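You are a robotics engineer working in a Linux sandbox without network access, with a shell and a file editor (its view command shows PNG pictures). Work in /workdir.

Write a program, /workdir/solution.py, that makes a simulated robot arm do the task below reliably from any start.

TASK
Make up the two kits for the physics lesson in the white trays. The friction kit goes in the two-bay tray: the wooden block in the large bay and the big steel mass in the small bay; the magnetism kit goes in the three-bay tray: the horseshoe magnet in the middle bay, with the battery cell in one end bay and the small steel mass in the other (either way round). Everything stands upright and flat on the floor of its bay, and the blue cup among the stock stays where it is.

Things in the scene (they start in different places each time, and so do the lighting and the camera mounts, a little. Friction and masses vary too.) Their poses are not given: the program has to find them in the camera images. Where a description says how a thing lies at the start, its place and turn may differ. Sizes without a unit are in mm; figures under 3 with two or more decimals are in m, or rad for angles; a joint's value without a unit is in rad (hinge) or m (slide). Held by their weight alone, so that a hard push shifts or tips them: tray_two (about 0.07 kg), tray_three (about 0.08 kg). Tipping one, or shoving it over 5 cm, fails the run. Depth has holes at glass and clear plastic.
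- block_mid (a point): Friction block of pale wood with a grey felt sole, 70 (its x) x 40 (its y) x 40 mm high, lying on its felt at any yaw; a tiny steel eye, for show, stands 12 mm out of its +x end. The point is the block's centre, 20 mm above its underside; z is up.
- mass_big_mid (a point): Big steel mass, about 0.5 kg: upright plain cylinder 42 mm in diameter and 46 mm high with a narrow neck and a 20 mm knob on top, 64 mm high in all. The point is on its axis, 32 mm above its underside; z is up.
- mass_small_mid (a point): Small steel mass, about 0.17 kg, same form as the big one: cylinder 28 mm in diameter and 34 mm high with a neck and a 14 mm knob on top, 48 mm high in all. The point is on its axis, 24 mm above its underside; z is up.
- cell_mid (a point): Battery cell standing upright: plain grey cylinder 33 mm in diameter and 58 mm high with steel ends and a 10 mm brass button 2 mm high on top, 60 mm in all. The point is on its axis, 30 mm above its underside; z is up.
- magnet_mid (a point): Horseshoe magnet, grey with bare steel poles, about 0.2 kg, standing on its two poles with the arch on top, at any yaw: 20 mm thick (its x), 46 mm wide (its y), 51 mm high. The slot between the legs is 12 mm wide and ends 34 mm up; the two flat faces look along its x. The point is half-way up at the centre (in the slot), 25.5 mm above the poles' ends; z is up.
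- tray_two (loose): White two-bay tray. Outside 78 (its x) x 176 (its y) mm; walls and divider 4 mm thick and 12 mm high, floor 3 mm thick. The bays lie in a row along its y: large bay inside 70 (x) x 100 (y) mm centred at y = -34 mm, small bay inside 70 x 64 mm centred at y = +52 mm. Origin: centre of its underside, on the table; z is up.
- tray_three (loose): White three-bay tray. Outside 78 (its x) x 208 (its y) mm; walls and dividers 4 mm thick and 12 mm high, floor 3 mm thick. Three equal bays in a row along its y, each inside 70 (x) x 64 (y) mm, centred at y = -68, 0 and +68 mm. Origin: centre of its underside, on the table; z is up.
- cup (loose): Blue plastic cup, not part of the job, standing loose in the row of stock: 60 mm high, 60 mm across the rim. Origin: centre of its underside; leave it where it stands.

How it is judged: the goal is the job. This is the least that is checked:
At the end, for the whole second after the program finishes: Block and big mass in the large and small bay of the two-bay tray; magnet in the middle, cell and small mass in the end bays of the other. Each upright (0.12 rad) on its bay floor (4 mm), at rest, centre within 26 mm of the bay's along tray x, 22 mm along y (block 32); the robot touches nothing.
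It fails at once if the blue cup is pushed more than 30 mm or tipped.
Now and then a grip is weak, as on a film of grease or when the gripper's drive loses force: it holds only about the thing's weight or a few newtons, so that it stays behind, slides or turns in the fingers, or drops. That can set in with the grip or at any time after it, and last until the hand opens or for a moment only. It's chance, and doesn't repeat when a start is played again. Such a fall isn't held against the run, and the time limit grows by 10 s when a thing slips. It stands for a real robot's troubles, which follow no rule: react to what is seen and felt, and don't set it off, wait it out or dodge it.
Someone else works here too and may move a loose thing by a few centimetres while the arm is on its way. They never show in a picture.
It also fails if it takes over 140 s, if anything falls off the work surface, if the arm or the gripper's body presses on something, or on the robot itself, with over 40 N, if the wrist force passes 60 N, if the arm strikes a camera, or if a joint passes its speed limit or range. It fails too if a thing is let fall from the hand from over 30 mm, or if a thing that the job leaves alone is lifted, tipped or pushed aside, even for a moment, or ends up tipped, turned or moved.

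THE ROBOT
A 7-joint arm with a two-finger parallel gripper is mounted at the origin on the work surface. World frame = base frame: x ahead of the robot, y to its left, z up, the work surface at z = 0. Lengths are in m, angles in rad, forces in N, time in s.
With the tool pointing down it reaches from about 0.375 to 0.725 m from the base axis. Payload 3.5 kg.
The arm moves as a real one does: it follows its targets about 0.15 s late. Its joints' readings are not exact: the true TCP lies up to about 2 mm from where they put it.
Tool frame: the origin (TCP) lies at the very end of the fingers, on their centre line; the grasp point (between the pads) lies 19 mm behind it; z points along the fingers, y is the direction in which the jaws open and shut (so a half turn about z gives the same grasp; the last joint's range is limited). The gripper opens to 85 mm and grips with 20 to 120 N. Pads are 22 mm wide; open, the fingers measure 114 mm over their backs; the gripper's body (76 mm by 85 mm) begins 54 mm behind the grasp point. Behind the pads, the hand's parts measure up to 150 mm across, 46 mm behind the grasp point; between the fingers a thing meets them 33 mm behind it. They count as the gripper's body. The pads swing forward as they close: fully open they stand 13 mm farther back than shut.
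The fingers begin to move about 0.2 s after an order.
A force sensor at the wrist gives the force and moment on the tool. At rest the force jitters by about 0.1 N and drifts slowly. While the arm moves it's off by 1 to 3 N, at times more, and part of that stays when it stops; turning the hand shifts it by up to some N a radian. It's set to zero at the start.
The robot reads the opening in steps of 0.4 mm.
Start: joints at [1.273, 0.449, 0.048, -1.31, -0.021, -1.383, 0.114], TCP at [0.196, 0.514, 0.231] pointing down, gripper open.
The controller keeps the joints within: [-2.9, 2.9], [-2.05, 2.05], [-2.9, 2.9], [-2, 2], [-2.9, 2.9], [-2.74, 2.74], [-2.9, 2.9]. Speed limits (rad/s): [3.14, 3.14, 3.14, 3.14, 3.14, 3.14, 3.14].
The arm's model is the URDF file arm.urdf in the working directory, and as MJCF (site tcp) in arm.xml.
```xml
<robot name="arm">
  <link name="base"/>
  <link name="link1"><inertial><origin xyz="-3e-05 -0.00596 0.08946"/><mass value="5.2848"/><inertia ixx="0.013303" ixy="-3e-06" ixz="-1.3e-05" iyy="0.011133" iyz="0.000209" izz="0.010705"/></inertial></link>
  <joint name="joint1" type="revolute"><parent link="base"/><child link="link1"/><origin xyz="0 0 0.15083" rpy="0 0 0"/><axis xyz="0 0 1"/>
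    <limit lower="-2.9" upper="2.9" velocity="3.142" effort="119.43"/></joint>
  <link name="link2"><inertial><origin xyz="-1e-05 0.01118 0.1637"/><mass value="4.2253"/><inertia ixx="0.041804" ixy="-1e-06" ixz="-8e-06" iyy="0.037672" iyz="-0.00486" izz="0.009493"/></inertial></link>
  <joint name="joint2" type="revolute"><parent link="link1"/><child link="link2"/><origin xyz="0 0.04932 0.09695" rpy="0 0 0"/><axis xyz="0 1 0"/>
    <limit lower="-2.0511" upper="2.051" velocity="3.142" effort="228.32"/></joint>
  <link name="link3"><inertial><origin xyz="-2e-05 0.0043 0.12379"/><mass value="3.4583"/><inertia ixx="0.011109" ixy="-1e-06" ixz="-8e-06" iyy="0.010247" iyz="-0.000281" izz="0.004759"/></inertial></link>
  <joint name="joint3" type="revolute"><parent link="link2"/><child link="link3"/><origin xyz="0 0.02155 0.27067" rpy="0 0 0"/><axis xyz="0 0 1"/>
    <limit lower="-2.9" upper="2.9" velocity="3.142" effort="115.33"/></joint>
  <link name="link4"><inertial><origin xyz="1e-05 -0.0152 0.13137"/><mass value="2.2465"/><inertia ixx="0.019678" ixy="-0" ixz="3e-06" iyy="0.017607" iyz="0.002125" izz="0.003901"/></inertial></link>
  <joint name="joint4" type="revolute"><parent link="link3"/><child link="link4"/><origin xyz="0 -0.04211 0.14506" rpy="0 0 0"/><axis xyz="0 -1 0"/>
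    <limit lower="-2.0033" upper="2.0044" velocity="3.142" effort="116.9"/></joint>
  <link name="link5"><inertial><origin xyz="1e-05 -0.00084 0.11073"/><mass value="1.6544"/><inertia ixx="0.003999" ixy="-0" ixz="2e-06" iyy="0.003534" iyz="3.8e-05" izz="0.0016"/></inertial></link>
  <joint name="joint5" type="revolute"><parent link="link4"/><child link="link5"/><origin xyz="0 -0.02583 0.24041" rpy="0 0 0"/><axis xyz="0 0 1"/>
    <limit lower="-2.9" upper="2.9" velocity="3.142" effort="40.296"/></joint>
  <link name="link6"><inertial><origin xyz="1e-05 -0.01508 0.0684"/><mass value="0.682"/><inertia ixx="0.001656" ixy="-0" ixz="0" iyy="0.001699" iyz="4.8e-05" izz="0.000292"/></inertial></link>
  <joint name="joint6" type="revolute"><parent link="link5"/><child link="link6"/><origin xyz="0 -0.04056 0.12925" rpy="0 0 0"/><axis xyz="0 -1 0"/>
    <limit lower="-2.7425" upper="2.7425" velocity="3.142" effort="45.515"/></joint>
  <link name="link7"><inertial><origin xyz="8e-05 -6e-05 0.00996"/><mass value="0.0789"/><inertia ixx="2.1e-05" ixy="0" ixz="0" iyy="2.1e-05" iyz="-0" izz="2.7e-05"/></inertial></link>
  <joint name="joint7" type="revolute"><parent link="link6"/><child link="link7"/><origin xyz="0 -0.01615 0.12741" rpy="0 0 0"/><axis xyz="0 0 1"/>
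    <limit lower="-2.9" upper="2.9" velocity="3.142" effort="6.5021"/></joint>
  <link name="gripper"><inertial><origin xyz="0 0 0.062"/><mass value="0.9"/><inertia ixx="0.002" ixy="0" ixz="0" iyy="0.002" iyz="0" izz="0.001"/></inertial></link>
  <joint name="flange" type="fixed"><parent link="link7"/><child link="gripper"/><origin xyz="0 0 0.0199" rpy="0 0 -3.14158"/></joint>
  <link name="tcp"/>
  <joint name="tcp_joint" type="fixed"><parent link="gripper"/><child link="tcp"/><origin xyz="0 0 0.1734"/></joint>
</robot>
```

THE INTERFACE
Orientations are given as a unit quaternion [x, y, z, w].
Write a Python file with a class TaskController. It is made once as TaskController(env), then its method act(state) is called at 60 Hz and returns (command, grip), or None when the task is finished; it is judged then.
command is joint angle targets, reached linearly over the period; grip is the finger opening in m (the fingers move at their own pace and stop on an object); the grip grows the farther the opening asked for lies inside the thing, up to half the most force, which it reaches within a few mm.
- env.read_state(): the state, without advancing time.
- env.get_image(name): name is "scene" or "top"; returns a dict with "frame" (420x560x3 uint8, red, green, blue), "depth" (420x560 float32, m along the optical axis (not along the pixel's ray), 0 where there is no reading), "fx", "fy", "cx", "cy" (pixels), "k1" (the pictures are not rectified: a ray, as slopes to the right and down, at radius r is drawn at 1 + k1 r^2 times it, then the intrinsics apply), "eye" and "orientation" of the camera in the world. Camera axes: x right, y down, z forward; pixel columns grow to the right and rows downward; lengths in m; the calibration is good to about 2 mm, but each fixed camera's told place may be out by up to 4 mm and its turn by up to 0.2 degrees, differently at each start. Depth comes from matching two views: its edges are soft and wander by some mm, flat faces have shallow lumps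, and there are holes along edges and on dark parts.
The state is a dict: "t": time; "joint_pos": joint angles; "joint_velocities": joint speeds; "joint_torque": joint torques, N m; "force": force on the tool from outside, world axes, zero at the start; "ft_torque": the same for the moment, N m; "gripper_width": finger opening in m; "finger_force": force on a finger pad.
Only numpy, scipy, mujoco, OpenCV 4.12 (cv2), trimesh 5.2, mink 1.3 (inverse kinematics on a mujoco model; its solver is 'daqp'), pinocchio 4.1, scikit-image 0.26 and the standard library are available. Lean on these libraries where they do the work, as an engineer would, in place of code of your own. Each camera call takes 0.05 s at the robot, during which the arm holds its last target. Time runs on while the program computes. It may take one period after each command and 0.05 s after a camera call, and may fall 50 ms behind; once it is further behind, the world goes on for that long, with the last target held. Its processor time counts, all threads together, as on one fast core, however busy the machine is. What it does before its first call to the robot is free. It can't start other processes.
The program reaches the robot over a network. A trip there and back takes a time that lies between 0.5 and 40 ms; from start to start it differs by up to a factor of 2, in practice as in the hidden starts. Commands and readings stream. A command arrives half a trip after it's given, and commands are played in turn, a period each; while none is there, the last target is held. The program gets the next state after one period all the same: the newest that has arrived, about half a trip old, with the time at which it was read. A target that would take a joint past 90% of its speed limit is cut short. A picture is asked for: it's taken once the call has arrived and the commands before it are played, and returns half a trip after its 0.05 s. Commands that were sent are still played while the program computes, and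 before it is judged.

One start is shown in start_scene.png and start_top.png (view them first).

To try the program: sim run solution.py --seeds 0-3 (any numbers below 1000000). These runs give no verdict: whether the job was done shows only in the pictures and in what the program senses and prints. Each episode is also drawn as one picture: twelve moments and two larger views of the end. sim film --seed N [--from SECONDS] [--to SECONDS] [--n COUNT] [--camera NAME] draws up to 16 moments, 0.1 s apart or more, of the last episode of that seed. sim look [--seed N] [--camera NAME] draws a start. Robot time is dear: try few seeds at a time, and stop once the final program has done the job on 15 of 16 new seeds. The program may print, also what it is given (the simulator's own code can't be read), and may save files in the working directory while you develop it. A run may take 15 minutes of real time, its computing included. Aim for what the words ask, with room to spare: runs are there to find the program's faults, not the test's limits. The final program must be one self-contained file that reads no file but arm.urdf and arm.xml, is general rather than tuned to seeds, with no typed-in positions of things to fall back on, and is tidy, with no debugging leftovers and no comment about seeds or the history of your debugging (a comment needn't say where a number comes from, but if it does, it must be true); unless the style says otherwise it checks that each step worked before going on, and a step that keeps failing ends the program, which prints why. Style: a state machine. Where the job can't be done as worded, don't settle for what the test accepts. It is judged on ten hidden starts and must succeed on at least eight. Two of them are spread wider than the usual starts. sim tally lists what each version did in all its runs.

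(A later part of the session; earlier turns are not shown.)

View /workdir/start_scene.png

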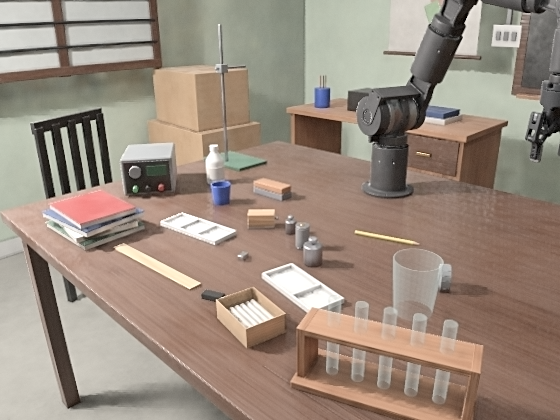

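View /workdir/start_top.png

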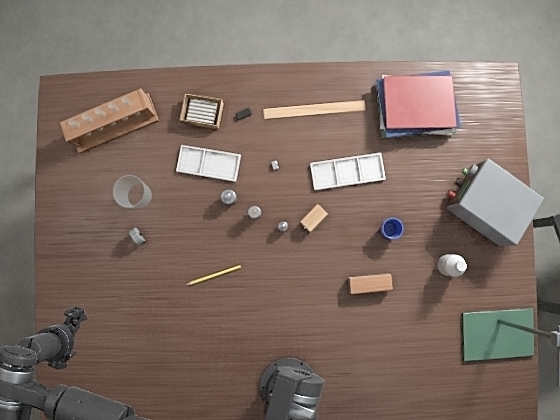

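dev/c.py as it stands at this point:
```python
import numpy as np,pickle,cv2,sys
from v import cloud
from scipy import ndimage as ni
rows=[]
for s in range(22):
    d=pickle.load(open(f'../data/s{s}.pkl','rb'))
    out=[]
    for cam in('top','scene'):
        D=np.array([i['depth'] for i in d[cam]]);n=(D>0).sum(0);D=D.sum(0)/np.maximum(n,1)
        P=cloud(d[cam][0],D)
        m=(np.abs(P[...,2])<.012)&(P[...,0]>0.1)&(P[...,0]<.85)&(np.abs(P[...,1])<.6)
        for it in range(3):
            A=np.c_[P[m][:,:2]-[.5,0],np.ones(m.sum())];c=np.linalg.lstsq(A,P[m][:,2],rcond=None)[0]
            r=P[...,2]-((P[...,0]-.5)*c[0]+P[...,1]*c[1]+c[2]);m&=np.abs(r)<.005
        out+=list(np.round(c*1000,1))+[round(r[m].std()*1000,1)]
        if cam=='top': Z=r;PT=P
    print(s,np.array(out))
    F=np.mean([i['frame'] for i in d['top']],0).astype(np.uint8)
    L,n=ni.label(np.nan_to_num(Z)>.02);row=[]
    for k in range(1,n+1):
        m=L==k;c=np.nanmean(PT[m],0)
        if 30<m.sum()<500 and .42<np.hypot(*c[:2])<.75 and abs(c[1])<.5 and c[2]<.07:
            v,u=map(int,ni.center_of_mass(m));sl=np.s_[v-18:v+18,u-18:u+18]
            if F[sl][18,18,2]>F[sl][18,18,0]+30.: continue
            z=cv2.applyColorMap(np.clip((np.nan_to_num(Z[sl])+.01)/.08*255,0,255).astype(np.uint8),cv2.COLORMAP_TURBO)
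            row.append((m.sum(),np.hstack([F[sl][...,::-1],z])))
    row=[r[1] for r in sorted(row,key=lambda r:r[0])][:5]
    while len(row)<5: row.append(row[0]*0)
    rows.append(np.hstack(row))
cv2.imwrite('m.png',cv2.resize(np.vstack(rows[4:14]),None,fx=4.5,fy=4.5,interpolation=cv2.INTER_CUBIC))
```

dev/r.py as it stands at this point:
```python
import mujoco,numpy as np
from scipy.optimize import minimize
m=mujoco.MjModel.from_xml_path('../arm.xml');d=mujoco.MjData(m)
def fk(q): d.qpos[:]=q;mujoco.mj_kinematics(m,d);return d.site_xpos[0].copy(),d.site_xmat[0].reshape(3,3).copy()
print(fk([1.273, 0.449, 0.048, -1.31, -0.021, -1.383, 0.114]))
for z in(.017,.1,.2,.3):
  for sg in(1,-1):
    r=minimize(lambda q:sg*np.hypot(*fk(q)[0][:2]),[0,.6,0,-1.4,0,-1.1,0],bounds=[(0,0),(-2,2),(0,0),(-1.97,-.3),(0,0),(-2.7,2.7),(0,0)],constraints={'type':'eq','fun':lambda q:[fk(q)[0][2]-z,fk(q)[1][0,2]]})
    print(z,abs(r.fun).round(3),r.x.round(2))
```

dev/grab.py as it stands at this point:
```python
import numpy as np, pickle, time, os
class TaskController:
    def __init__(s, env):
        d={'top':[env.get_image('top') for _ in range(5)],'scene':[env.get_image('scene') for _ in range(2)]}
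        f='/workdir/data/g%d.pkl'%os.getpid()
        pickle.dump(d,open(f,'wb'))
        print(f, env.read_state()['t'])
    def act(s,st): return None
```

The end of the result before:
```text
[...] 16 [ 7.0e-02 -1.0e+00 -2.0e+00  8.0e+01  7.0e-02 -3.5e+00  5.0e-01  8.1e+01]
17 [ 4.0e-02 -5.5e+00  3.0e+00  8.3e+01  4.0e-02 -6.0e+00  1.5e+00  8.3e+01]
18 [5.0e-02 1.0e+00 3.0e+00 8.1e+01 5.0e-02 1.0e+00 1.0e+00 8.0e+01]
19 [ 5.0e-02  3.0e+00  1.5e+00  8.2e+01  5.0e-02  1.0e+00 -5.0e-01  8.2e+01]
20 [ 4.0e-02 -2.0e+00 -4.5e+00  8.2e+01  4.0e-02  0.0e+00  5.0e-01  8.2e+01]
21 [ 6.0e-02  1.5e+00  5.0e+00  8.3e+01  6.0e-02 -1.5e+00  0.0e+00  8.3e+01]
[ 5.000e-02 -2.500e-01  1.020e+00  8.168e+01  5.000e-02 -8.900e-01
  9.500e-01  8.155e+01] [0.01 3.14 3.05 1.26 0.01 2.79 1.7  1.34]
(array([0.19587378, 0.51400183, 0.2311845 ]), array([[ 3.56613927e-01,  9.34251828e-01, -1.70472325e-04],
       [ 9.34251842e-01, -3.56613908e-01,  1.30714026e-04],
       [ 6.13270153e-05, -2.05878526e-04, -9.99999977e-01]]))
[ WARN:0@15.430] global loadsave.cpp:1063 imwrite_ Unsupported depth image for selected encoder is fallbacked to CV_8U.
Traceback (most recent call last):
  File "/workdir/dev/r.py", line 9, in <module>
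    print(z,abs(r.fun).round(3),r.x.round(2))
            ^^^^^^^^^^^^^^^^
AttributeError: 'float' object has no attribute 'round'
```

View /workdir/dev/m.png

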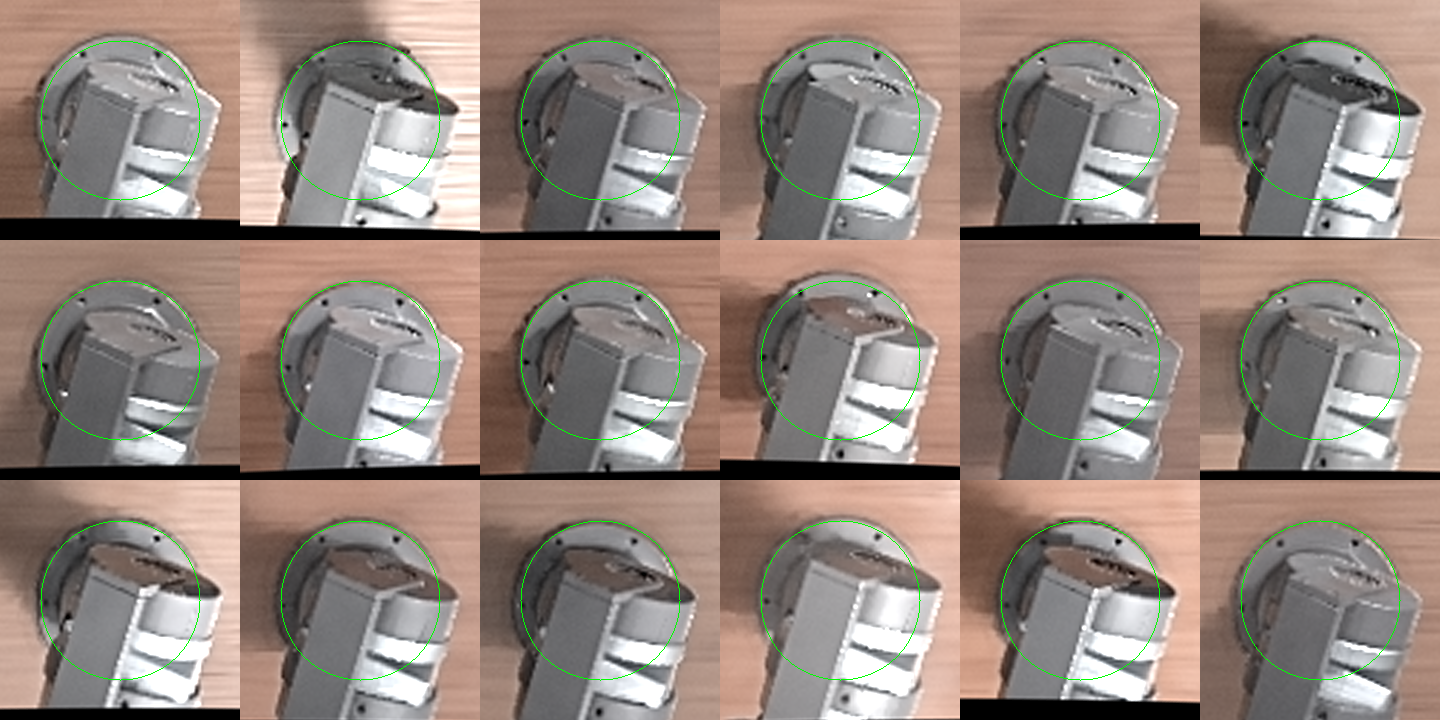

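```bash
cd /workdir/dev; sed -i 's/abs(r.fun).round(3)/round(abs(r.fun),3)/' r.py; python r.py
cat > p1.py <<'E'
"""Makes up the friction kit and the magnetism kit in the two white trays.

A state machine moves one item per round: look, plan, approach, descend, grip, lift,
carry, lower, release, withdraw. Each round starts from a new look, which also checks
the round before, so an item that slipped or was moved is simply fetched again.
"""
import os
from dataclasses import dataclass, replace

import cv2
import mink
import mujoco
import numpy as np
from scipy import ndimage
from scipy.optimize import linear_sum_assignment
from scipy.spatial.transform import Rotation
from skimage.graph import route_through_array
from skimage.morphology import h_maxima
from skimage.segmentation import watershed

cv2.setNumThreads(1)

DT = 1 / 60
UP = np.array([0.0, 0.0, 1.0])


# ---------------------------------------------------------------- geometry

def turn_z(angle):
    c, s = np.cos(angle), np.sin(angle)
    return np.array([[c, -s, 0.0], [s, c, 0.0], [0.0, 0.0, 1.0]])


def wrap(angle, period=2 * np.pi):
    return (angle + period / 2) % period - period / 2


def at_height(xy, z):
    return np.array([xy[0], xy[1], z])


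def circle(radius, z):
    a = np.linspace(0, 2 * np.pi, 32, endpoint=False)
    return np.column_stack([radius * np.cos(a), radius * np.sin(a), np.full(a.size, z)])


def rectangle(size_x, size_y, z):
    return np.array([[i * size_x / 2, j * size_y / 2, z] for i, j in ((1, 1), (-1, 1), (-1, -1), (1, -1))])


def cylinder(diameter, bottom, top):
    return np.vstack([circle(diameter / 2, bottom), circle(diameter / 2, top)])


def horseshoe():
    a = np.linspace(0, np.pi, 13)
    face = [(0.023, 0.0), *zip(0.023 * np.cos(a), 0.028 + 0.023 * np.sin(a)), (-0.023, 0.0)]
    return np.array([[x, y, z] for x in (-0.010, 0.010) for y, z in face])


@dataclass(frozen=True, eq=False)
class Kind:
    """A kind of item. Its frame has the origin at the centre of the underside."""
    name: str
    parts: tuple        # convex point sets, the main body first
    rim: object         # the outline of the body's flat top, if it has one
    width: float        # between the jaws
    length: float       # along the pads
    height: float
    jaw_turn: object    # the jaws' direction, from the item's x; None if it is round
    grip_z: float       # the finger tips' height over the underside
    weight: float


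BLOCK = Kind("block", (np.vstack([rectangle(0.070, 0.040, 0), rectangle(0.070, 0.040, 0.040)]),),
             rectangle(0.070, 0.040, 0.040), 0.040, 0.070, 0.040, np.pi / 2, 0.016, 0.6)
BIG_MASS = Kind("big mass", (cylinder(0.042, 0, 0.046), cylinder(0.020, 0.046, 0.064)),
                circle(0.021, 0.046), 0.042, 0.042, 0.064, None, 0.019, 4.9)
SMALL_MASS = Kind("small mass", (cylinder(0.028, 0, 0.034), cylinder(0.014, 0.034, 0.048)),
                  circle(0.014, 0.034), 0.028, 0.028, 0.048, None, 0.016, 1.7)
CELL = Kind("cell", (cylinder(0.033, 0, 0.058),), circle(0.0165, 0.058),
            0.033, 0.033, 0.060, None, 0.017, 1.4)
MAGNET = Kind("magnet", (horseshoe(),), None, 0.020, 0.046, 0.051, 0.0, 0.016, 2.0)
KINDS = (BLOCK, BIG_MASS, SMALL_MASS, CELL, MAGNET)

TRAY_WIDTH, TRAY_WALL, TRAY_FLOOR, BAY_WIDTH = 0.078, 0.012, 0.003, 0.070
TRAY_LENGTH = {"three-bay": 0.208, "two-bay": 0.176}
DIVIDER_Y = 0.018       # of the two-bay tray


@dataclass
class Item:
    kind: Kind
    xy: np.ndarray      # of its middle
    yaw: float
    floor: float = 0.0  # the height of what it rests on
    lying: bool = False
    misfit: float = 0.0

    def to_world(self, points):
        """Lying, the item's z is level, with its top towards its yaw."""
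        points = np.asarray(points, float)
        if self.lying:
            points = np.column_stack([points[:, 2] - self.kind.height / 2, points[:, 1],
                                      self.kind.width / 2 - points[:, 0]])
        return points @ turn_z(self.yaw).T + at_height(self.xy, self.floor)


@dataclass
class Tray:
    name: str
    xy: np.ndarray
    yaw: float

    def to_world(self, points):
        return np.asarray(points, float) @ turn_z(self.yaw).T + at_height(self.xy, 0)

    def to_local(self, xy):
        return (xy - self.xy) @ turn_z(self.yaw)[:2, :2]

    def covers(self, xy, margin=0.0):
        half = np.array([TRAY_WIDTH, TRAY_LENGTH[self.name]]) / 2
        return (np.abs(self.to_local(xy)) < half + margin).all(axis=-1)

    def rim(self):
        return self.to_world(rectangle(TRAY_WIDTH, TRAY_LENGTH[self.name], TRAY_WALL))


# ---------------------------------------------------------------- cameras

class Camera:
    def __init__(self, image):
        self.focal = np.array([image["fx"], image["fy"]])
        self.centre = np.array([image["cx"], image["cy"]])
        self.k1 = image["k1"]
        self.eye = np.array(image["eye"], float)
        self.rot = Rotation.from_quat(image["orientation"]).as_matrix()
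        rows, cols = image["depth"].shape
        pixels = np.dstack(np.meshgrid(np.arange(cols), np.arange(rows))).astype(float)
        matrix = np.array([[image["fx"], 0, image["cx"]], [0, image["fy"], image["cy"]], [0, 0, 1]])
        slopes = cv2.undistortPoints(pixels.reshape(-1, 1, 2), matrix, np.array([self.k1, 0, 0, 0]))
        self.rays = np.dstack([slopes.reshape(rows, cols, 2), np.ones((rows, cols))]) @ self.rot.T
        self.level(image["depth"])

    def level(self, depth):
        """Corrects the told tilt and height, so that the work surface comes out at z = 0."""
        p = (self.rays * depth[..., None] + self.eye)[depth > 0][::5]
        p = p[(np.abs(p[:, 2]) < 0.02) & (np.hypot(p[:, 0], p[:, 1]) < 0.9) & (p[:, 0] > 0)]
        terms = np.column_stack([p[:, :2] - self.eye[:2], np.ones(len(p))])
        keep = np.ones(len(p), bool)
        for band in (0.010, 0.007, 0.007, 0.007):
            plane = np.linalg.lstsq(terms[keep], p[keep, 2], rcond=None)[0]
            keep = np.abs(terms @ plane - p[:, 2]) < band
        fix = Rotation.from_rotvec([-plane[1], plane[0], 0]).as_matrix()
        self.rot = fix @ self.rot
        self.rays = (self.rays @ fix.T).astype(np.float32)
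        self.eye[2] -= plane[2]

    def project(self, points):
        local = (points - self.eye) @ self.rot
        slopes = local[..., :2] / local[..., 2:]
        return slopes * (1 + self.k1 * (slopes ** 2).sum(-1, keepdims=True)) * self.focal + self.centre

    def on_plane(self, pixel, z):
        ray = cv2.getRectSubPix(self.rays, (1, 1), (float(pixel[0]), float(pixel[1])))[0, 0]
        return (self.eye + ray * (z - self.eye[2]) / ray[2])[:2]


def sample(image, pixels, border=0.0):
    pixels = pixels.astype(np.float32)
    return cv2.remap(image.astype(np.float32, copy=False), pixels, None, cv2.INTER_LINEAR, borderValue=border)


def grow(mask, pixels):
    disc = cv2.getStructuringElement(cv2.MORPH_ELLIPSE, (2 * pixels + 1,) * 2)
    return cv2.dilate(mask.astype(np.uint8), disc) > 0


def despeckle(mask, size=3):
    return cv2.morphologyEx(mask.astype(np.uint8), cv2.MORPH_OPEN, np.ones((size, size), np.uint8)) > 0


class View:
    """The mean of a few pictures from one camera, with each pixel's point in the world."""

    def __init__(self, camera, images):
        self.camera = camera
        self.colour = np.mean([im["frame"] for im in images], axis=0, dtype=np.float32)
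        depths = np.array([im["depth"] for im in images], np.float32)
        total, count = depths.sum(0), (depths > 0).sum(0, dtype=np.float32)
        near_total, near_count = (cv2.boxFilter(a, -1, (3, 3), normalize=False) for a in (total, count))
        self.valid = (count > 0) | (near_count > 2.5 * len(images))
        self.depth = np.where(count > 0, total / np.maximum(count, 1), near_total / np.maximum(near_count, 1))
        self.points = camera.rays * self.depth[..., None] + camera.eye.astype(np.float32)
        self.height = np.where(self.valid, self.points[..., 2], np.float32(0))
        red, green, blue = cv2.split(self.colour)
        self.warmth = (red - blue) / (red + green + blue + 1)
        self.pale = np.minimum(np.minimum(red, green), blue)
        self.blue = self.warmth < -0.10

    def edge_tensor(self):
        gx, gy = (cv2.Scharr(self.colour, -1, *order, scale=1 / 32) for order in ((1, 0), (0, 1)))
        return cv2.merge([cv2.transform(a, np.ones((1, 3))) for a in (gx * gx, 2 * gx * gy, gy * gy)])


# ---------------------------------------------------------------- fitting outlines to colour edges

def trace(polygon):
    """Points about a pixel apart along a closed polygon, with their unit normals."""
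    closed = np.vstack([polygon, polygon[:1]])
    sides = np.diff(closed, axis=0)
    lengths = np.linalg.norm(sides, axis=1)
    along = np.concatenate([[0], np.cumsum(lengths)])
    s = np.linspace(0, along[-1], max(int(along[-1]), 8), endpoint=False)
    side = np.searchsorted(along, s, side="right") - 1
    tangent = sides[side] / lengths[side, None]
    return closed[side] + tangent * (s - along[side])[:, None], tangent[:, ::-1] * [1, -1]


def hull(pixels):
    return cv2.convexHull(pixels.astype(np.float32))[:, 0].astype(float)


def snap_to_edges(camera, tensor, thing, outlines, z, turns):
    """Shifts a thing by up to 3 pixels, and turns it, to put its outlines on edges in the picture."""
    steps = np.arange(-3, 3.01, 0.25)
    shifts = np.dstack(np.meshgrid(steps, steps)).reshape(-1, 2)
    best = (-1.0, None, None)
    for turn in turns:
        traced = [trace(p) for p in outlines(replace(thing, yaw=thing.yaw + turn))]
        points, normals = (np.vstack(a) for a in zip(*traced))
        weights = np.column_stack([normals[:, 0] ** 2, normals.prod(axis=1), normals[:, 1] ** 2])
        energy = np.einsum("spk,pk->sp", sample(tensor, shifts[:, None] + points), weights.astype(np.float32))
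        score = np.sqrt(np.sqrt(np.maximum(energy, 0))).mean(axis=1)
        if score.max() > best[0]:
            best = (score.max(), shifts[score.argmax()], turn)
    _, shift, turn = best
    xy = camera.on_plane(camera.project(at_height(thing.xy, z)) + shift, z)
    return replace(thing, xy=xy, yaw=thing.yaw + turn)


# ---------------------------------------------------------------- finding the trays

CELL_SIZE = 0.004       # of the plan-view grid, which spans the arm's reach
GRID_X, GRID_Y = np.arange(0.10, 0.90, CELL_SIZE), np.arange(-0.72, 0.72, CELL_SIZE)
GRID = np.dstack(np.meshgrid(GRID_X, GRID_Y, indexing="ij"))
GRID_RADIUS = np.linalg.norm(GRID, axis=2)


def grid_index(xy):
    index = np.rint((np.asarray(xy) - GRID[0, 0]) / CELL_SIZE).astype(int)
    return tuple(np.clip(index, 0, np.array(GRID.shape[:2]) - 1).T)


def grid_pixels(camera, z):
    return camera.project(np.dstack([GRID, np.full(GRID.shape[:2], z)]))


def whiteness(view):
    """In plan view: +1 on low white things, -1 on other low things, 0 where the surface is hidden."""
    pixels = grid_pixels(view.camera, TRAY_WALL)
    low = view.valid & ~grow(despeckle(view.height > 0.022), 1)
    seen = (sample(low, pixels) > 0.9) & (GRID_RADIUS < 0.85)
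    pale, warmth = sample(view.pale, pixels), sample(view.warmth, pixels)
    bright = np.clip(pale / np.median(pale[seen]) - 1.0, 0, 0.6) / 0.6
    neutral = np.clip(1.5 - warmth / np.median(warmth[seen]) * 1.5, 0, 1)
    return np.where(seen, 2 * bright * neutral - 1, 0).astype(np.float32)


def match_tray(name, white, allowed, yaws):
    """The place where a white rectangle of the tray's size, with no white around it, fits best."""
    pad = 32
    rows, cols = ndimage.find_objects(allowed.astype(int))[0]
    window = np.pad(white, pad)[rows.start:rows.stop + 2 * pad, cols.start:cols.stop + 2 * pad]
    offsets = np.dstack(np.mgrid[-pad:pad + 1, -pad:pad + 1]) * CELL_SIZE
    best = (-np.inf, None)
    for yaw in yaws:
        tray = Tray(name, np.zeros(2), yaw)
        inside = tray.covers(offsets)
        around = tray.covers(offsets, 0.010) & ~inside
        template = 0.6 * inside / inside.sum() - 0.4 * around / around.sum()
        score = cv2.matchTemplate(window, template.astype(np.float32), cv2.TM_CCORR)
        score[~allowed[rows, cols]] = -1
        if score.max() > best[0]:
            best = (score.max(), Tray(name, GRID[rows, cols].reshape(-1, 2)[score.argmax()], yaw))
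    return best


def snap_tray(view, tensor, tray):
    def outlines(t):
        return [view.camera.project(t.rim())]
    return snap_to_edges(view.camera, tensor, tray, outlines, TRAY_WALL, np.linspace(-0.06, 0.06, 9))


def divider_contrast(view, tray, y):
    across, along = np.meshgrid(np.linspace(-0.028, 0.028, 15), np.linspace(y - 0.009, y + 0.009, 13))
    points = tray.to_world(np.dstack([across, along, np.full(along.shape, 0.008)]))
    return np.ptp(np.median(sample(view.pale, view.camera.project(points)), axis=1))


def find_trays(view, tensor, known):
    """Both trays; one that is known already is sought near its last place and keeps its direction."""
    white, trays = whiteness(view), {}
    for name in TRAY_LENGTH:
        if name in known:
            allowed = np.linalg.norm(GRID - known[name].xy, axis=2) < 0.08
            yaws = known[name].yaw + np.linspace(-0.72, 0.72, 19)
        else:
            allowed = (GRID_RADIUS > 0.33) & (GRID_RADIUS < 0.80)
            yaws = np.linspace(-np.pi / 2, np.pi / 2, 40, endpoint=False)
        score, tray = match_tray(name, white, allowed, yaws)
        if score < 0.35:
            continue
        tray = snap_tray(view, tensor, tray)
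        if name == "two-bay" and name not in known:
            if divider_contrast(view, tray, -DIVIDER_Y) > divider_contrast(view, tray, DIVIDER_Y):
                tray.yaw += np.pi
        tray.score = score  #DBG
        trays[name] = tray
        white[tray.covers(GRID)] = -1
    return trays


# ---------------------------------------------------------------- finding the items

ITEM_TOP = 0.078        # nothing of the stock is higher


def surface_points(part):
    """Points about 1.5 mm apart on a convex part."""
    mesh = trimesh.convex.convex_hull(part)
    points = trimesh.remesh.subdivide_to_size(mesh.vertices, mesh.faces, 0.002)[0]
    return points[np.unique(np.rint(points / 0.0015), axis=0, return_index=True)[1]]


SURFACES = {kind: np.vstack([surface_points(part) for part in kind.parts]) for kind in KINDS}


def expected_heights(camera, item, window):
    """What the depth camera would show of the item in a window of the picture."""
    rows, cols = window
    points = item.to_world(SURFACES[item.kind])
    u, v = np.rint((camera.project(points) - [cols.start, rows.start]) * 1.0).astype(int).T
    heights = np.full((rows.stop - rows.start, cols.stop - cols.start), item.floor, np.float32)
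    inside = (u >= 0) & (v >= 0) & (u < heights.shape[1]) & (v < heights.shape[0])
    np.maximum.at(heights, (v[inside], u[inside]), points[inside, 2].astype(np.float32))
    return cv2.GaussianBlur(0.5 * heights + 0.5 * cv2.erode(heights, np.array([[0, 1, 0], [1, 1, 1], [0, 1, 0]], np.uint8)), (0, 0), 1.0)


def moments(weights):
    """The centre of a blob, in pixels, and the direction of its long axis."""
    m = cv2.moments(np.maximum(weights, 0).astype(np.float32))
    angle = 0.5 * np.arctan2(2 * m["mu11"], m["mu20"] - m["mu02"])
    return np.array([m["m10"], m["m01"]]) / max(m["m00"], 1e-9), np.array([np.cos(angle), np.sin(angle)])


def find_blobs(view):
    """Labels the things of about the stock's height within the arm's reach, but for the cup."""
    smooth = cv2.GaussianBlur(view.height, (0, 0), 0.8)
    radius = np.linalg.norm(view.points[..., :2], axis=2)
    raised = despeckle((smooth > 0.014) & (radius > 0.3) & (radius < 0.85) & (view.points[..., 0] > GRID_X[0]))
    raised &= ~grow(despeckle(smooth > ITEM_TOP), 3) & ~grow(despeckle(view.blue, 2), 2)
    depth_in = cv2.distanceTransform(raised.astype(np.uint8), cv2.DIST_L2, 5)
    labels, count = np.zeros(raised.shape, int), 0
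    patches = ndimage.label(raised)[0]
    for index, window in enumerate(ndimage.find_objects(patches), 1):
        patch = patches[window] == index
        if patch.sum() < 40:
            continue
        peaks = h_maxima(np.pad(depth_in[window] * patch, 1), 1.5)[1:-1, 1:-1]
        markers, found = ndimage.label(grow(peaks, 2) & patch)
        parts = watershed(-depth_in[window], markers, mask=patch)
        labels[window] += np.where(parts > 0, parts + count, 0)
        count += found
    return labels, raised | (smooth > 0.014), smooth


def explain_blob(view, labels, index, window, raised, smooth, trays):
    """For each kind of item, the pose that best explains a blob's heights."""
    camera = view.camera
    window = tuple(slice(max(s.start - 8, 0), min(s.stop + 8, n)) for s, n in zip(window, labels.shape))
    corner = np.array([window[1].start, window[0].start])
    blob, seen = labels[window] == index, smooth[window]
    counts = view.valid[window] & (grow(blob, 1) | ~grow(raised[window] & ~blob, 2))
    top = np.percentile(seen[blob], 85)
    centre, axis = moments((seen - 0.012) * blob)
    xy = camera.on_plane(centre + corner, top)
    direction = camera.on_plane(centre + corner + axis, top) - xy
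    yaw = np.arctan2(direction[1], direction[0])
    floor = TRAY_FLOOR if any(t.covers(xy) for t in trays.values()) else 0.0
    warm = np.median(view.warmth[window][blob & (seen > 0.8 * top)]) > 0.055
    fits = []
    for kind in KINDS:
        poses = [Item(kind, xy, yaw + (np.pi / 2 if kind is MAGNET else 0), floor)]
        if kind is not BLOCK:
            turns = {CELL: (0,), MAGNET: (0, 0.5, 1, 1.5)}.get(kind, (0, 1))
            poses += [Item(kind, xy, yaw + t * np.pi, floor, lying=True) for t in turns]
        for item in poses:
            item.misfit = 1.0
            if abs((kind.width if item.lying else kind.height) + floor - top) > 0.02:
                continue
            drawn = moments(expected_heights(camera, item, window) - 0.012)[0]
            item.xy = 2 * xy - camera.on_plane(drawn + corner, top)
            expected = expected_heights(camera, item, window)
            region = counts & ((expected > 0.008) | grow(blob, 1))
            item.misfit = np.sqrt(np.mean((expected - seen)[region] ** 2)) / top
            item.misfit += 0.1 * (warm != (kind is BLOCK)) + 0.02 * item.lying
        fits.append(min(poses, key=lambda i: i.misfit))
    return fits


def snap_item(view, tensor, item):
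    def outlines(i):
        drawn = [hull(view.camera.project(i.to_world(i.kind.parts[0])))]
        if i.kind.rim is not None and not i.lying:
            drawn += 2 * [view.camera.project(i.to_world(i.kind.rim))]
        return drawn
    turns = [0.0] if item.kind.jaw_turn is None and not item.lying else np.linspace(-0.3, 0.3, 21)
    return snap_to_edges(view.camera, tensor, item, outlines, item.kind.height / 2, turns)


def find_items(view, tensor, trays):
    labels, raised, smooth = find_blobs(view)
    fits = [explain_blob(view, labels, index, window, raised, smooth, trays)
            for index, window in enumerate(ndimage.find_objects(labels), 1)
            if window and 40 <= (labels[window] == index).sum() <= 620]
    if not fits:
        return {}
    misfits = np.minimum([[item.misfit for item in row] for row in fits], MAX_MISFIT)
    view.misfits = misfits  #DBG
    chosen = [fits[blob][kind] for blob, kind in zip(*linear_sum_assignment(misfits))]
    view.chosen = chosen  #DBG
    return {i.kind: snap_item(view, tensor, i) for i in chosen if i.misfit < MAX_MISFIT}
MAX_MISFIT = 0.35
E
sed -i 's/^import numpy as np$/import numpy as np\nimport trimesh/' p1.py
cat > t1.py <<'E'
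import pickle,sys,time
t=time.process_time()
from p1 import *
print('import',time.process_time()-t)
np.set_printoptions(precision=3,suppress=True,linewidth=200)
tiles=[]
for s in range(22):
    d=pickle.load(open(f'../data/s{s}.pkl','rb'))
    t0=time.process_time();cam=Camera(d['top'][0]);t1=time.process_time();v=View(cam,d['top'][:4]);T=v.edge_tensor();t2=time.process_time()
    tr=find_trays(v,T,{});t3=time.process_time();it=find_items(v,T,tr);t4=time.process_time()
    print(s,np.diff([t0,t1,t2,t3,t4]),[(round(float(x.score),2),round(x.yaw,2).item(),[int(divider_contrast(v,x,y)) for y in(.018,-.018)]) for x in tr.values()])
    ch={i.kind:i for i in v.chosen}
    print('   ',' | '.join(f"{k.name[:3]} {it[k].misfit:.2f}/{np.sort(v.misfits[:,j])[1]:.2f} r{np.hypot(*it[k].xy):.2f} d{1000*np.linalg.norm(it[k].xy-ch[k].xy):.1f} {it[k].yaw-ch[k].yaw:.2f}{' LYING' if it[k].lying else ''}" if k in it else 'MISSING' for j,k in enumerate(KINDS)))
    S=6;F=cv2.resize(v.colour[...,::-1].astype(np.uint8),None,fx=S,fy=S,interpolation=cv2.INTER_CUBIC);row=[]
    dr=lambda p:cv2.polylines(F,[np.rint((p+.5)*S-.5).astype(np.int32)],True,(0,255,0))
    for k in KINDS:
        if k in it:
            i=it[k];dr(hull(cam.project(i.to_world(k.parts[0]))))
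            if k.rim is not None:dr(cam.project(i.to_world(k.rim)))
            u,w=(cam.project(at_height(i.xy,.03))*S).astype(int);row.append(F[w-70:w+70,u-70:u+70])
        else: row.append(F[:140,:140]*0)
    x=tr['two-bay'];dr(cam.project(x.rim()));dr(cam.project(x.to_world([[-.035,.018,.012],[.035,.018,.012]])));u,w=(cam.project(at_height(x.xy,.0))*S).astype(int);row.append(cv2.resize(F[w-140:w+140,u-220:u+220],None,fx=.5,fy=.5,interpolation=cv2.INTER_AREA))
    tiles.append(np.hstack(row))
cv2.imwrite('m.png',np.hstack([np.vstack(tiles[:11]),np.vstack(tiles[11:])]))
E
OMP_NUM_THREADS=1 OPENBLAS_NUM_THREADS=1 python t1.py
```

View /workdir/dev/m.png

```text
(array([0.19587378, 0.51400183, 0.2311845 ]), array([[ 3.56613927e-01,  9.34251828e-01, -1.70472325e-04],
       [ 9.34251842e-01, -3.56613908e-01,  1.30714026e-04],
       [ 6.13270153e-05, -2.05878526e-04, -9.99999977e-01]]))
0.017 0.43 [ 0.    0.47  0.   -1.97  0.   -0.71  0.  ]
0.017 0.773 [ 0.    1.31  0.   -0.3   0.   -1.53  0.  ]
0.1 0.404 [ 0.    0.27  0.   -1.97  0.   -0.91  0.  ]
0.1 0.759 [ 0.    1.21  0.   -0.3   0.   -1.64  0.  ]
0.2 0.344 [ 0.   -0.    0.   -1.97  0.   -1.17  0.  ]
0.2 0.729 [ 0.    1.07  0.   -0.3   0.   -1.77  0.  ]
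0.3 0.232 [ 0.   -0.35  0.   -1.97  0.   -1.52  0.  ]
0.3 0.683 [ 0.    0.93  0.   -0.3   0.   -1.91  0.  ]
import 2.41345105
0 [0.259 0.132 0.289 0.382] [(0.74, 0.09, [1, 0]), (0.71, 0.02, [81, 0])]
    blo 0.08/0.35 r0.49 d0.7 -0.03 | big 0.13/0.15 r0.49 d2.9 0.00 | sma 0.11/0.22 r0.49 d2.9 0.00 | cel 0.10/0.13 r0.61 d1.0 0.00 | mag 0.15/0.26 r0.44 d1.0 -0.03
1 [0.275 0.025 0.295 0.422] [(0.81, 0.05, [10, 7]), (0.8, 0.02, [31, 0])]
    blo 0.10/0.35 r0.57 d2.6 -0.06 | big 0.18/0.22 r0.52 d2.6 0.00 | sma 0.11/0.29 r0.47 d1.6 0.00 | cel 0.10/0.15 r0.56 d1.0 0.00 | mag 0.11/0.21 r0.58 d1.6 -0.12
2 [0.076 0.025 0.288 0.339] [(0.87, 0.08, [6, 57]), (0.84, -0.16, [86, 0])]
    blo 0.13/0.35 r0.54 d2.9 -0.09 | big 0.16/0.16 r0.62 d7.3 0.00 | sma 0.17/0.26 r0.43 d3.5 0.00 | cel 0.13/0.14 r0.50 d5.9 0.00 | mag 0.14/0.21 r0.49 d2.9 0.03
3 [0.123 0.02  0.245 0.379] [(0.88, 0.06, [6, 66]), (0.82, -0.21, [101, 1])]
    blo 0.14/0.35 r0.58 d2.2 0.03 | big 0.13/0.19 r0.51 d0.0 0.00 | sma 0.12/0.30 r0.55 d4.0 0.00 | cel 0.09/0.18 r0.47 d3.5 0.00 | mag 0.12/0.18 r0.44 d2.1 0.09
4 [0.056 0.02  0.231 0.366] [(0.85, 0.21, [6, 63]), (0.86, 0.06, [84, 1])]
    blo 0.13/0.35 r0.57 d1.0 0.06 | big 0.11/0.29 r0.48 d2.2 0.00 | sma 0.08/0.27 r0.43 d3.6 0.00 | cel 0.20/0.20 r0.64 d2.2 0.00 | mag 0.11/0.20 r0.48 d3.8 -0.03
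5 [0.047 0.025 0.267 0.422] [(0.84, -0.16, [7, 44]), (0.84, 0.09, [64, 1])]
    blo 0.11/0.35 r0.49 d2.9 -0.06 | big 0.10/0.22 r0.44 d3.8 0.00 | sma 0.10/0.28 r0.53 d3.6 0.00 | cel 0.09/0.19 r0.56 d1.4 0.00 | mag 0.14/0.27 r0.67 d5.2 0.12
6 [0.06  0.023 0.278 0.494] [(0.8, 0.24, [7, 64]), (0.82, -0.03, [66, 0])]
    blo 0.13/0.35 r0.61 d0.7 -0.06 | big 0.13/0.13 r0.57 d2.9 0.00 | sma 0.13/0.25 r0.47 d3.5 0.00 | cel 0.10/0.14 r0.57 d2.2 0.00 | mag 0.09/0.20 r0.47 d2.5 -0.03
7 [0.06  0.024 0.297 0.475] [(0.8, -0.14, [0, 70]), (0.85, -0.13, [76, 0])]
    blo 0.09/0.35 r0.58 d2.0 -0.03 | big 0.14/0.17 r0.56 d1.6 0.00 | sma 0.15/0.27 r0.49 d0.7 0.00 | cel 0.08/0.15 r0.52 d4.2 0.00 | mag 0.12/0.25 r0.48 d1.4 0.03
8 [0.062 0.024 0.284 0.502] [(0.79, -0.21, [8, 75]), (0.86, 0.05, [66, 1])]
    blo 0.13/0.23 r0.55 d3.0 0.03 | big 0.08/0.19 r0.57 d2.3 0.00 | sma 0.09/0.29 r0.45 d2.1 0.00 | cel 0.12/0.16 r0.53 d0.7 0.00 | mag 0.09/0.24 r0.46 d2.0 0.06
9 [0.067 0.029 0.268 0.518] [(0.88, -0.16, [7, 55]), (0.87, -0.06, [82, 1])]
    blo 0.11/0.35 r0.53 d2.0 -0.03 | big 0.13/0.16 r0.54 d6.6 0.00 | sma 0.13/0.30 r0.45 d2.6 0.00 | cel 0.13/0.13 r0.52 d5.9 0.00 | mag 0.09/0.27 r0.46 d1.6 -0.03
10 [0.058 0.022 0.271 0.455] [(0.8, -0.13, [6, 76]), (0.84, -0.17, [72, 1])]
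    blo 0.10/0.35 r0.49 d3.0 0.00 | big 0.10/0.33 r0.55 d1.0 0.00 | sma 0.11/0.21 r0.49 d1.4 0.00 | cel 0.20/0.20 r0.53 d2.2 0.00 | mag 0.09/0.19 r0.58 d3.2 -0.06
11 [0.056 0.022 0.244 0.405] [(0.78, -0.03, [9, 69]), (0.82, -0.02, [74, 1])]
    blo 0.13/0.35 r0.55 d3.9 -0.09 | big 0.09/0.20 r0.50 d1.0 0.00 | sma 0.10/0.25 r0.64 d4.2 0.00 | cel 0.09/0.21 r0.52 d2.0 0.00 | mag 0.18/0.25 r0.54 d1.6 -0.06
12 [0.057 0.02  0.265 0.415] [(0.84, -0.19, [8, 44]), (0.83, 0.14, [41, 1])]
    blo 0.10/0.35 r0.56 d2.6 -0.09 | big 0.17/0.17 r0.50 d3.5 0.00 | sma 0.21/0.25 r0.47 d4.0 0.00 | cel 0.10/0.12 r0.61 d1.6 0.00 | mag 0.11/0.19 r0.42 d3.2 0.06
13 [0.071 0.024 0.235 0.46 ] [(0.82, -0.22, [6, 39]), (0.82, 0.02, [46, 0])]
    blo 0.11/0.35 r0.62 d3.6 -0.06 | big 0.08/0.17 r0.51 d4.1 0.00 | sma 0.09/0.29 r0.60 d2.7 0.00 | cel 0.09/0.18 r0.59 d2.6 0.00 | mag 0.13/0.22 r0.44 d5.0 0.06
14 [0.066 0.022 0.279 0.378] [(0.85, 0.13, [8, 33]), (0.84, 0.24, [78, 1])]
    blo 0.17/0.35 r0.54 d2.1 0.00 | big 0.11/0.16 r0.46 d0.7 0.00 | sma 0.10/0.24 r0.62 d2.3 0.00 | cel 0.13/0.17 r0.46 d2.5 0.00 | mag 0.09/0.24 r0.50 d2.9 0.06
15 [0.059 0.024 0.278 0.539] [(0.83, -0.08, [6, 24]), (0.81, -0.13, [51, 0])]
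    blo 0.11/0.35 r0.56 d1.0 -0.03 | big 0.10/0.24 r0.50 d1.6 0.00 | sma 0.13/0.15 r0.57 d1.0 0.00 | cel 0.11/0.16 r0.45 d2.2 0.00 | mag 0.28/0.27 r0.66 d6.7 -0.21
16 [0.064 0.023 0.305 0.459] [(0.86, -0.17, [8, 42]), (0.84, -0.22, [62, 0])]
    blo 0.11/0.35 r0.52 d2.0 -0.06 | big 0.11/0.17 r0.47 d1.0 0.00 | sma 0.26/0.26 r0.47 d1.4 0.00 | cel 0.07/0.16 r0.65 d1.0 0.00 | mag 0.07/0.22 r0.60 d4.2 0.00
17 [0.062 0.023 0.303 0.431] [(0.79, 0.08, [7, 64]), (0.85, -0.08, [63, 0])]
    blo 0.12/0.35 r0.46 d2.9 0.06 | big 0.19/0.19 r0.65 d0.0 0.00 | sma 0.17/0.25 r0.56 d3.0 0.00 | cel 0.09/0.12 r0.49 d3.8 0.00 | mag 0.15/0.23 r0.56 d1.6 -0.09
18 [0.059 0.021 0.229 0.422] [(0.88, -0.08, [9, 62]), (0.87, -0.06, [77, 0])]
    blo 0.12/0.16 r0.56 d4.9 -0.09 | big 0.08/0.23 r0.57 d1.6 0.00 | sma 0.12/0.30 r0.60 d1.6 0.00 | cel 0.10/0.20 r0.49 d2.1 0.00 | mag 0.10/0.23 r0.44 d2.1 -0.06
19 [0.063 0.031 0.27  0.465] [(0.79, 0.02, [7, 72]), (0.82, 0.03, [61, 1])]
    blo 0.14/0.35 r0.49 d3.6 -0.03 | big 0.07/0.24 r0.55 d2.9 0.00 | sma 0.09/0.25 r0.53 d0.7 0.00 | cel 0.13/0.19 r0.58 d1.6 0.00 | mag 0.16/0.24 r0.50 d1.6 0.00
20 [0.053 0.019 0.229 0.332] [(0.83, 0.09, [10, 59]), (0.87, -0.17, [80, 0])]
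    blo 0.11/0.35 r0.50 d2.1 0.06 | big 0.10/0.13 r0.55 d2.2 0.00 | sma 0.09/0.29 r0.50 d3.2 0.00 | cel 0.09/0.22 r0.51 d2.3 0.00 | mag 0.10/0.22 r0.60 d0.7 -0.06
21 [0.05  0.018 0.23  0.364] [(0.74, 0.02, [5, 62]), (0.83, 0.14, [50, 1])]
    blo 0.19/0.35 r0.65 d3.7 0.12 | big 0.07/0.16 r0.45 d0.0 0.00 | sma 0.18/0.29 r0.53 d2.0 0.00 | cel 0.07/0.22 r0.53 d2.1 0.00 | mag 0.12/0.26 r0.47 d2.5 0.12
```

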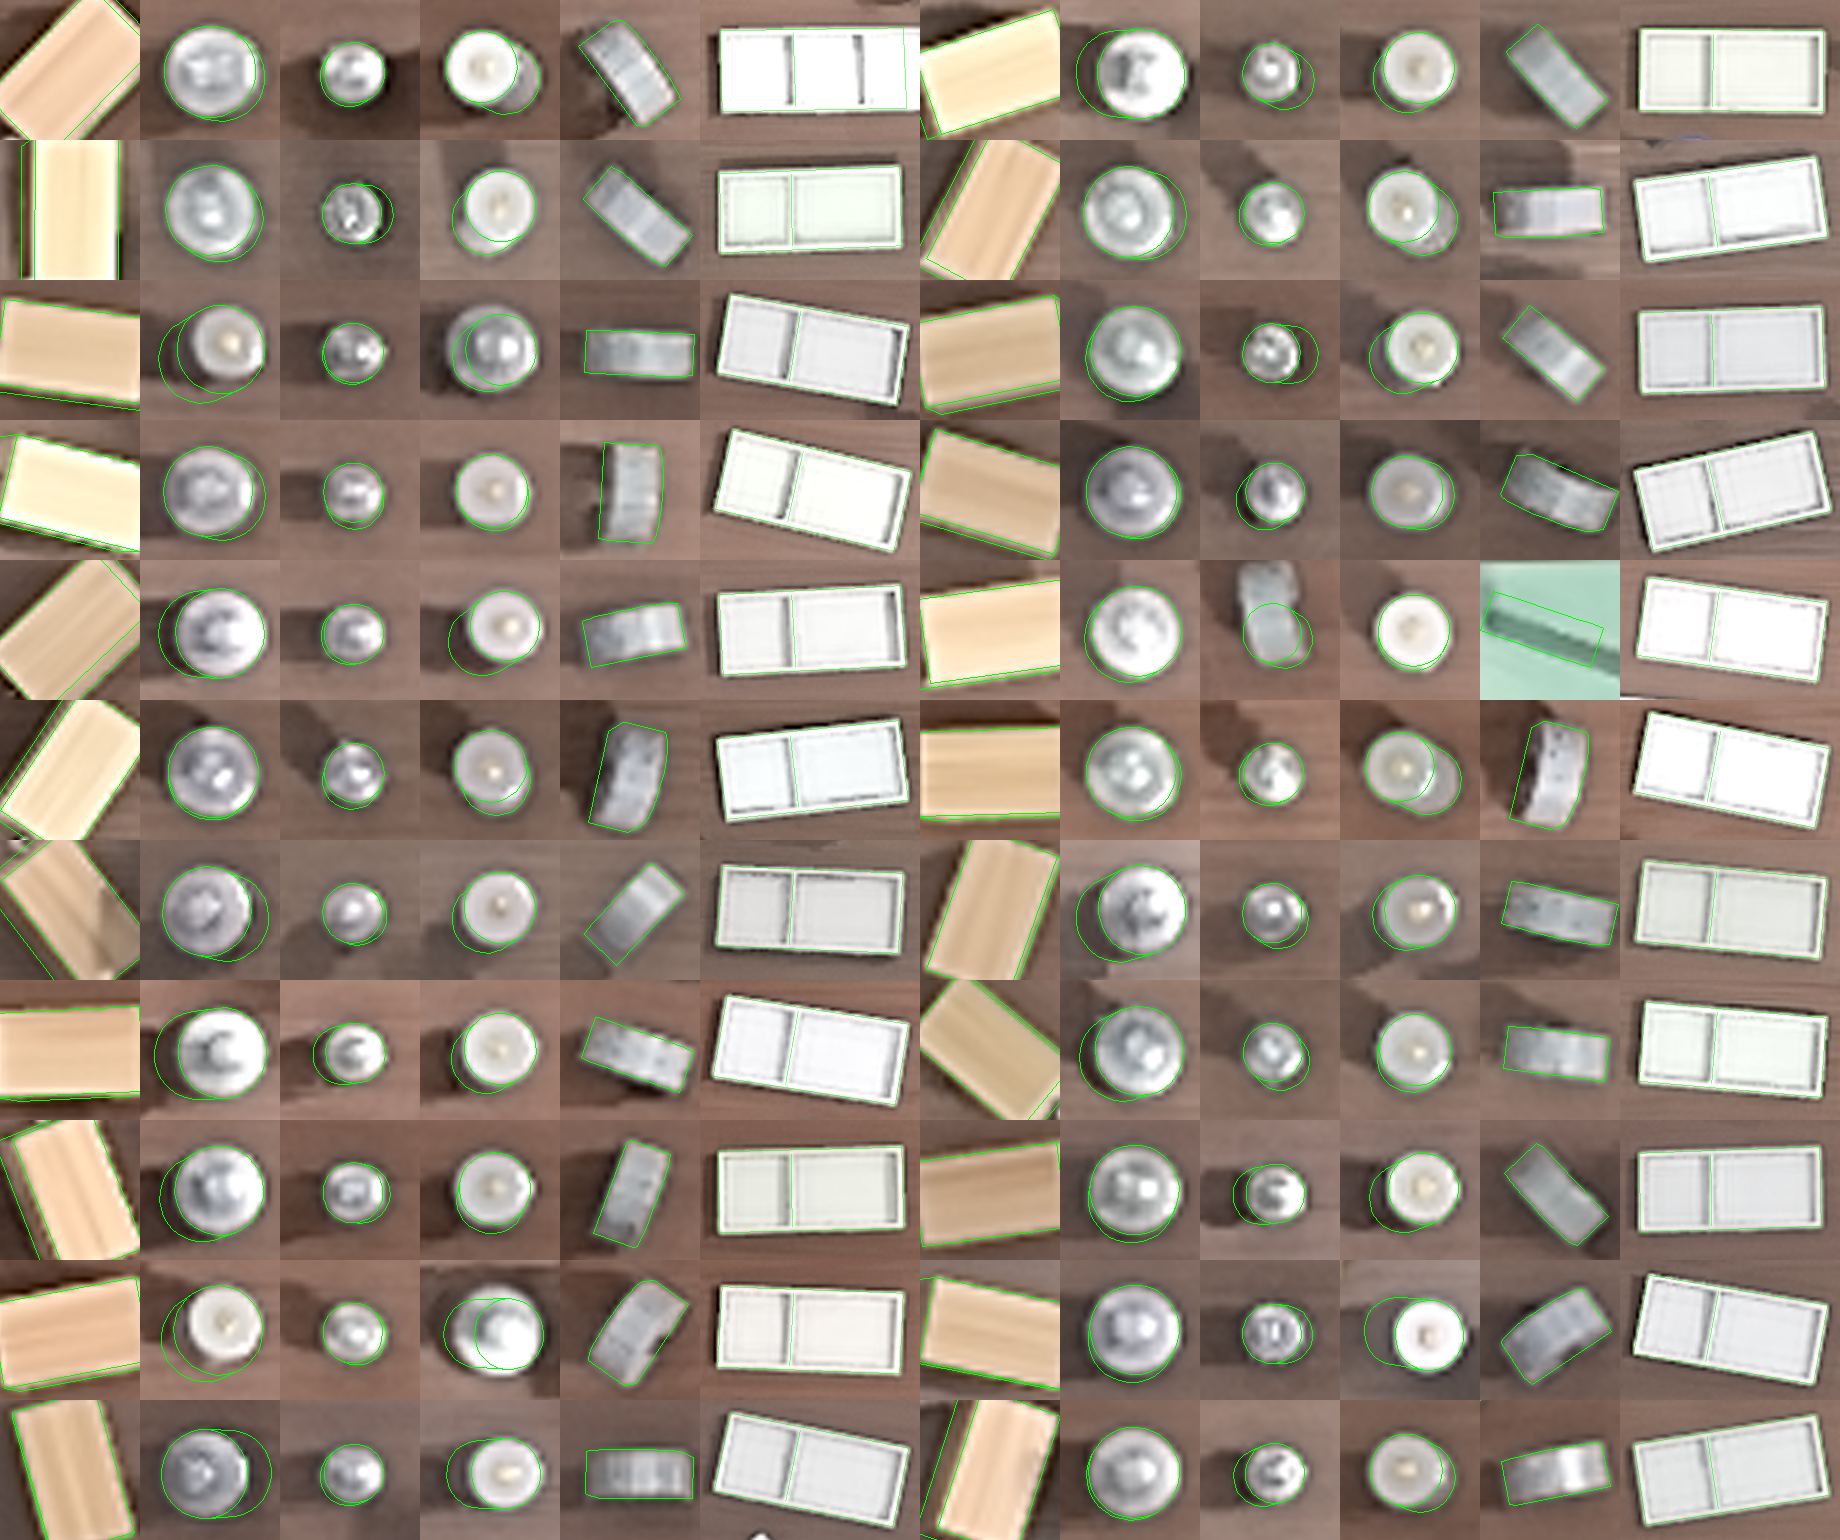

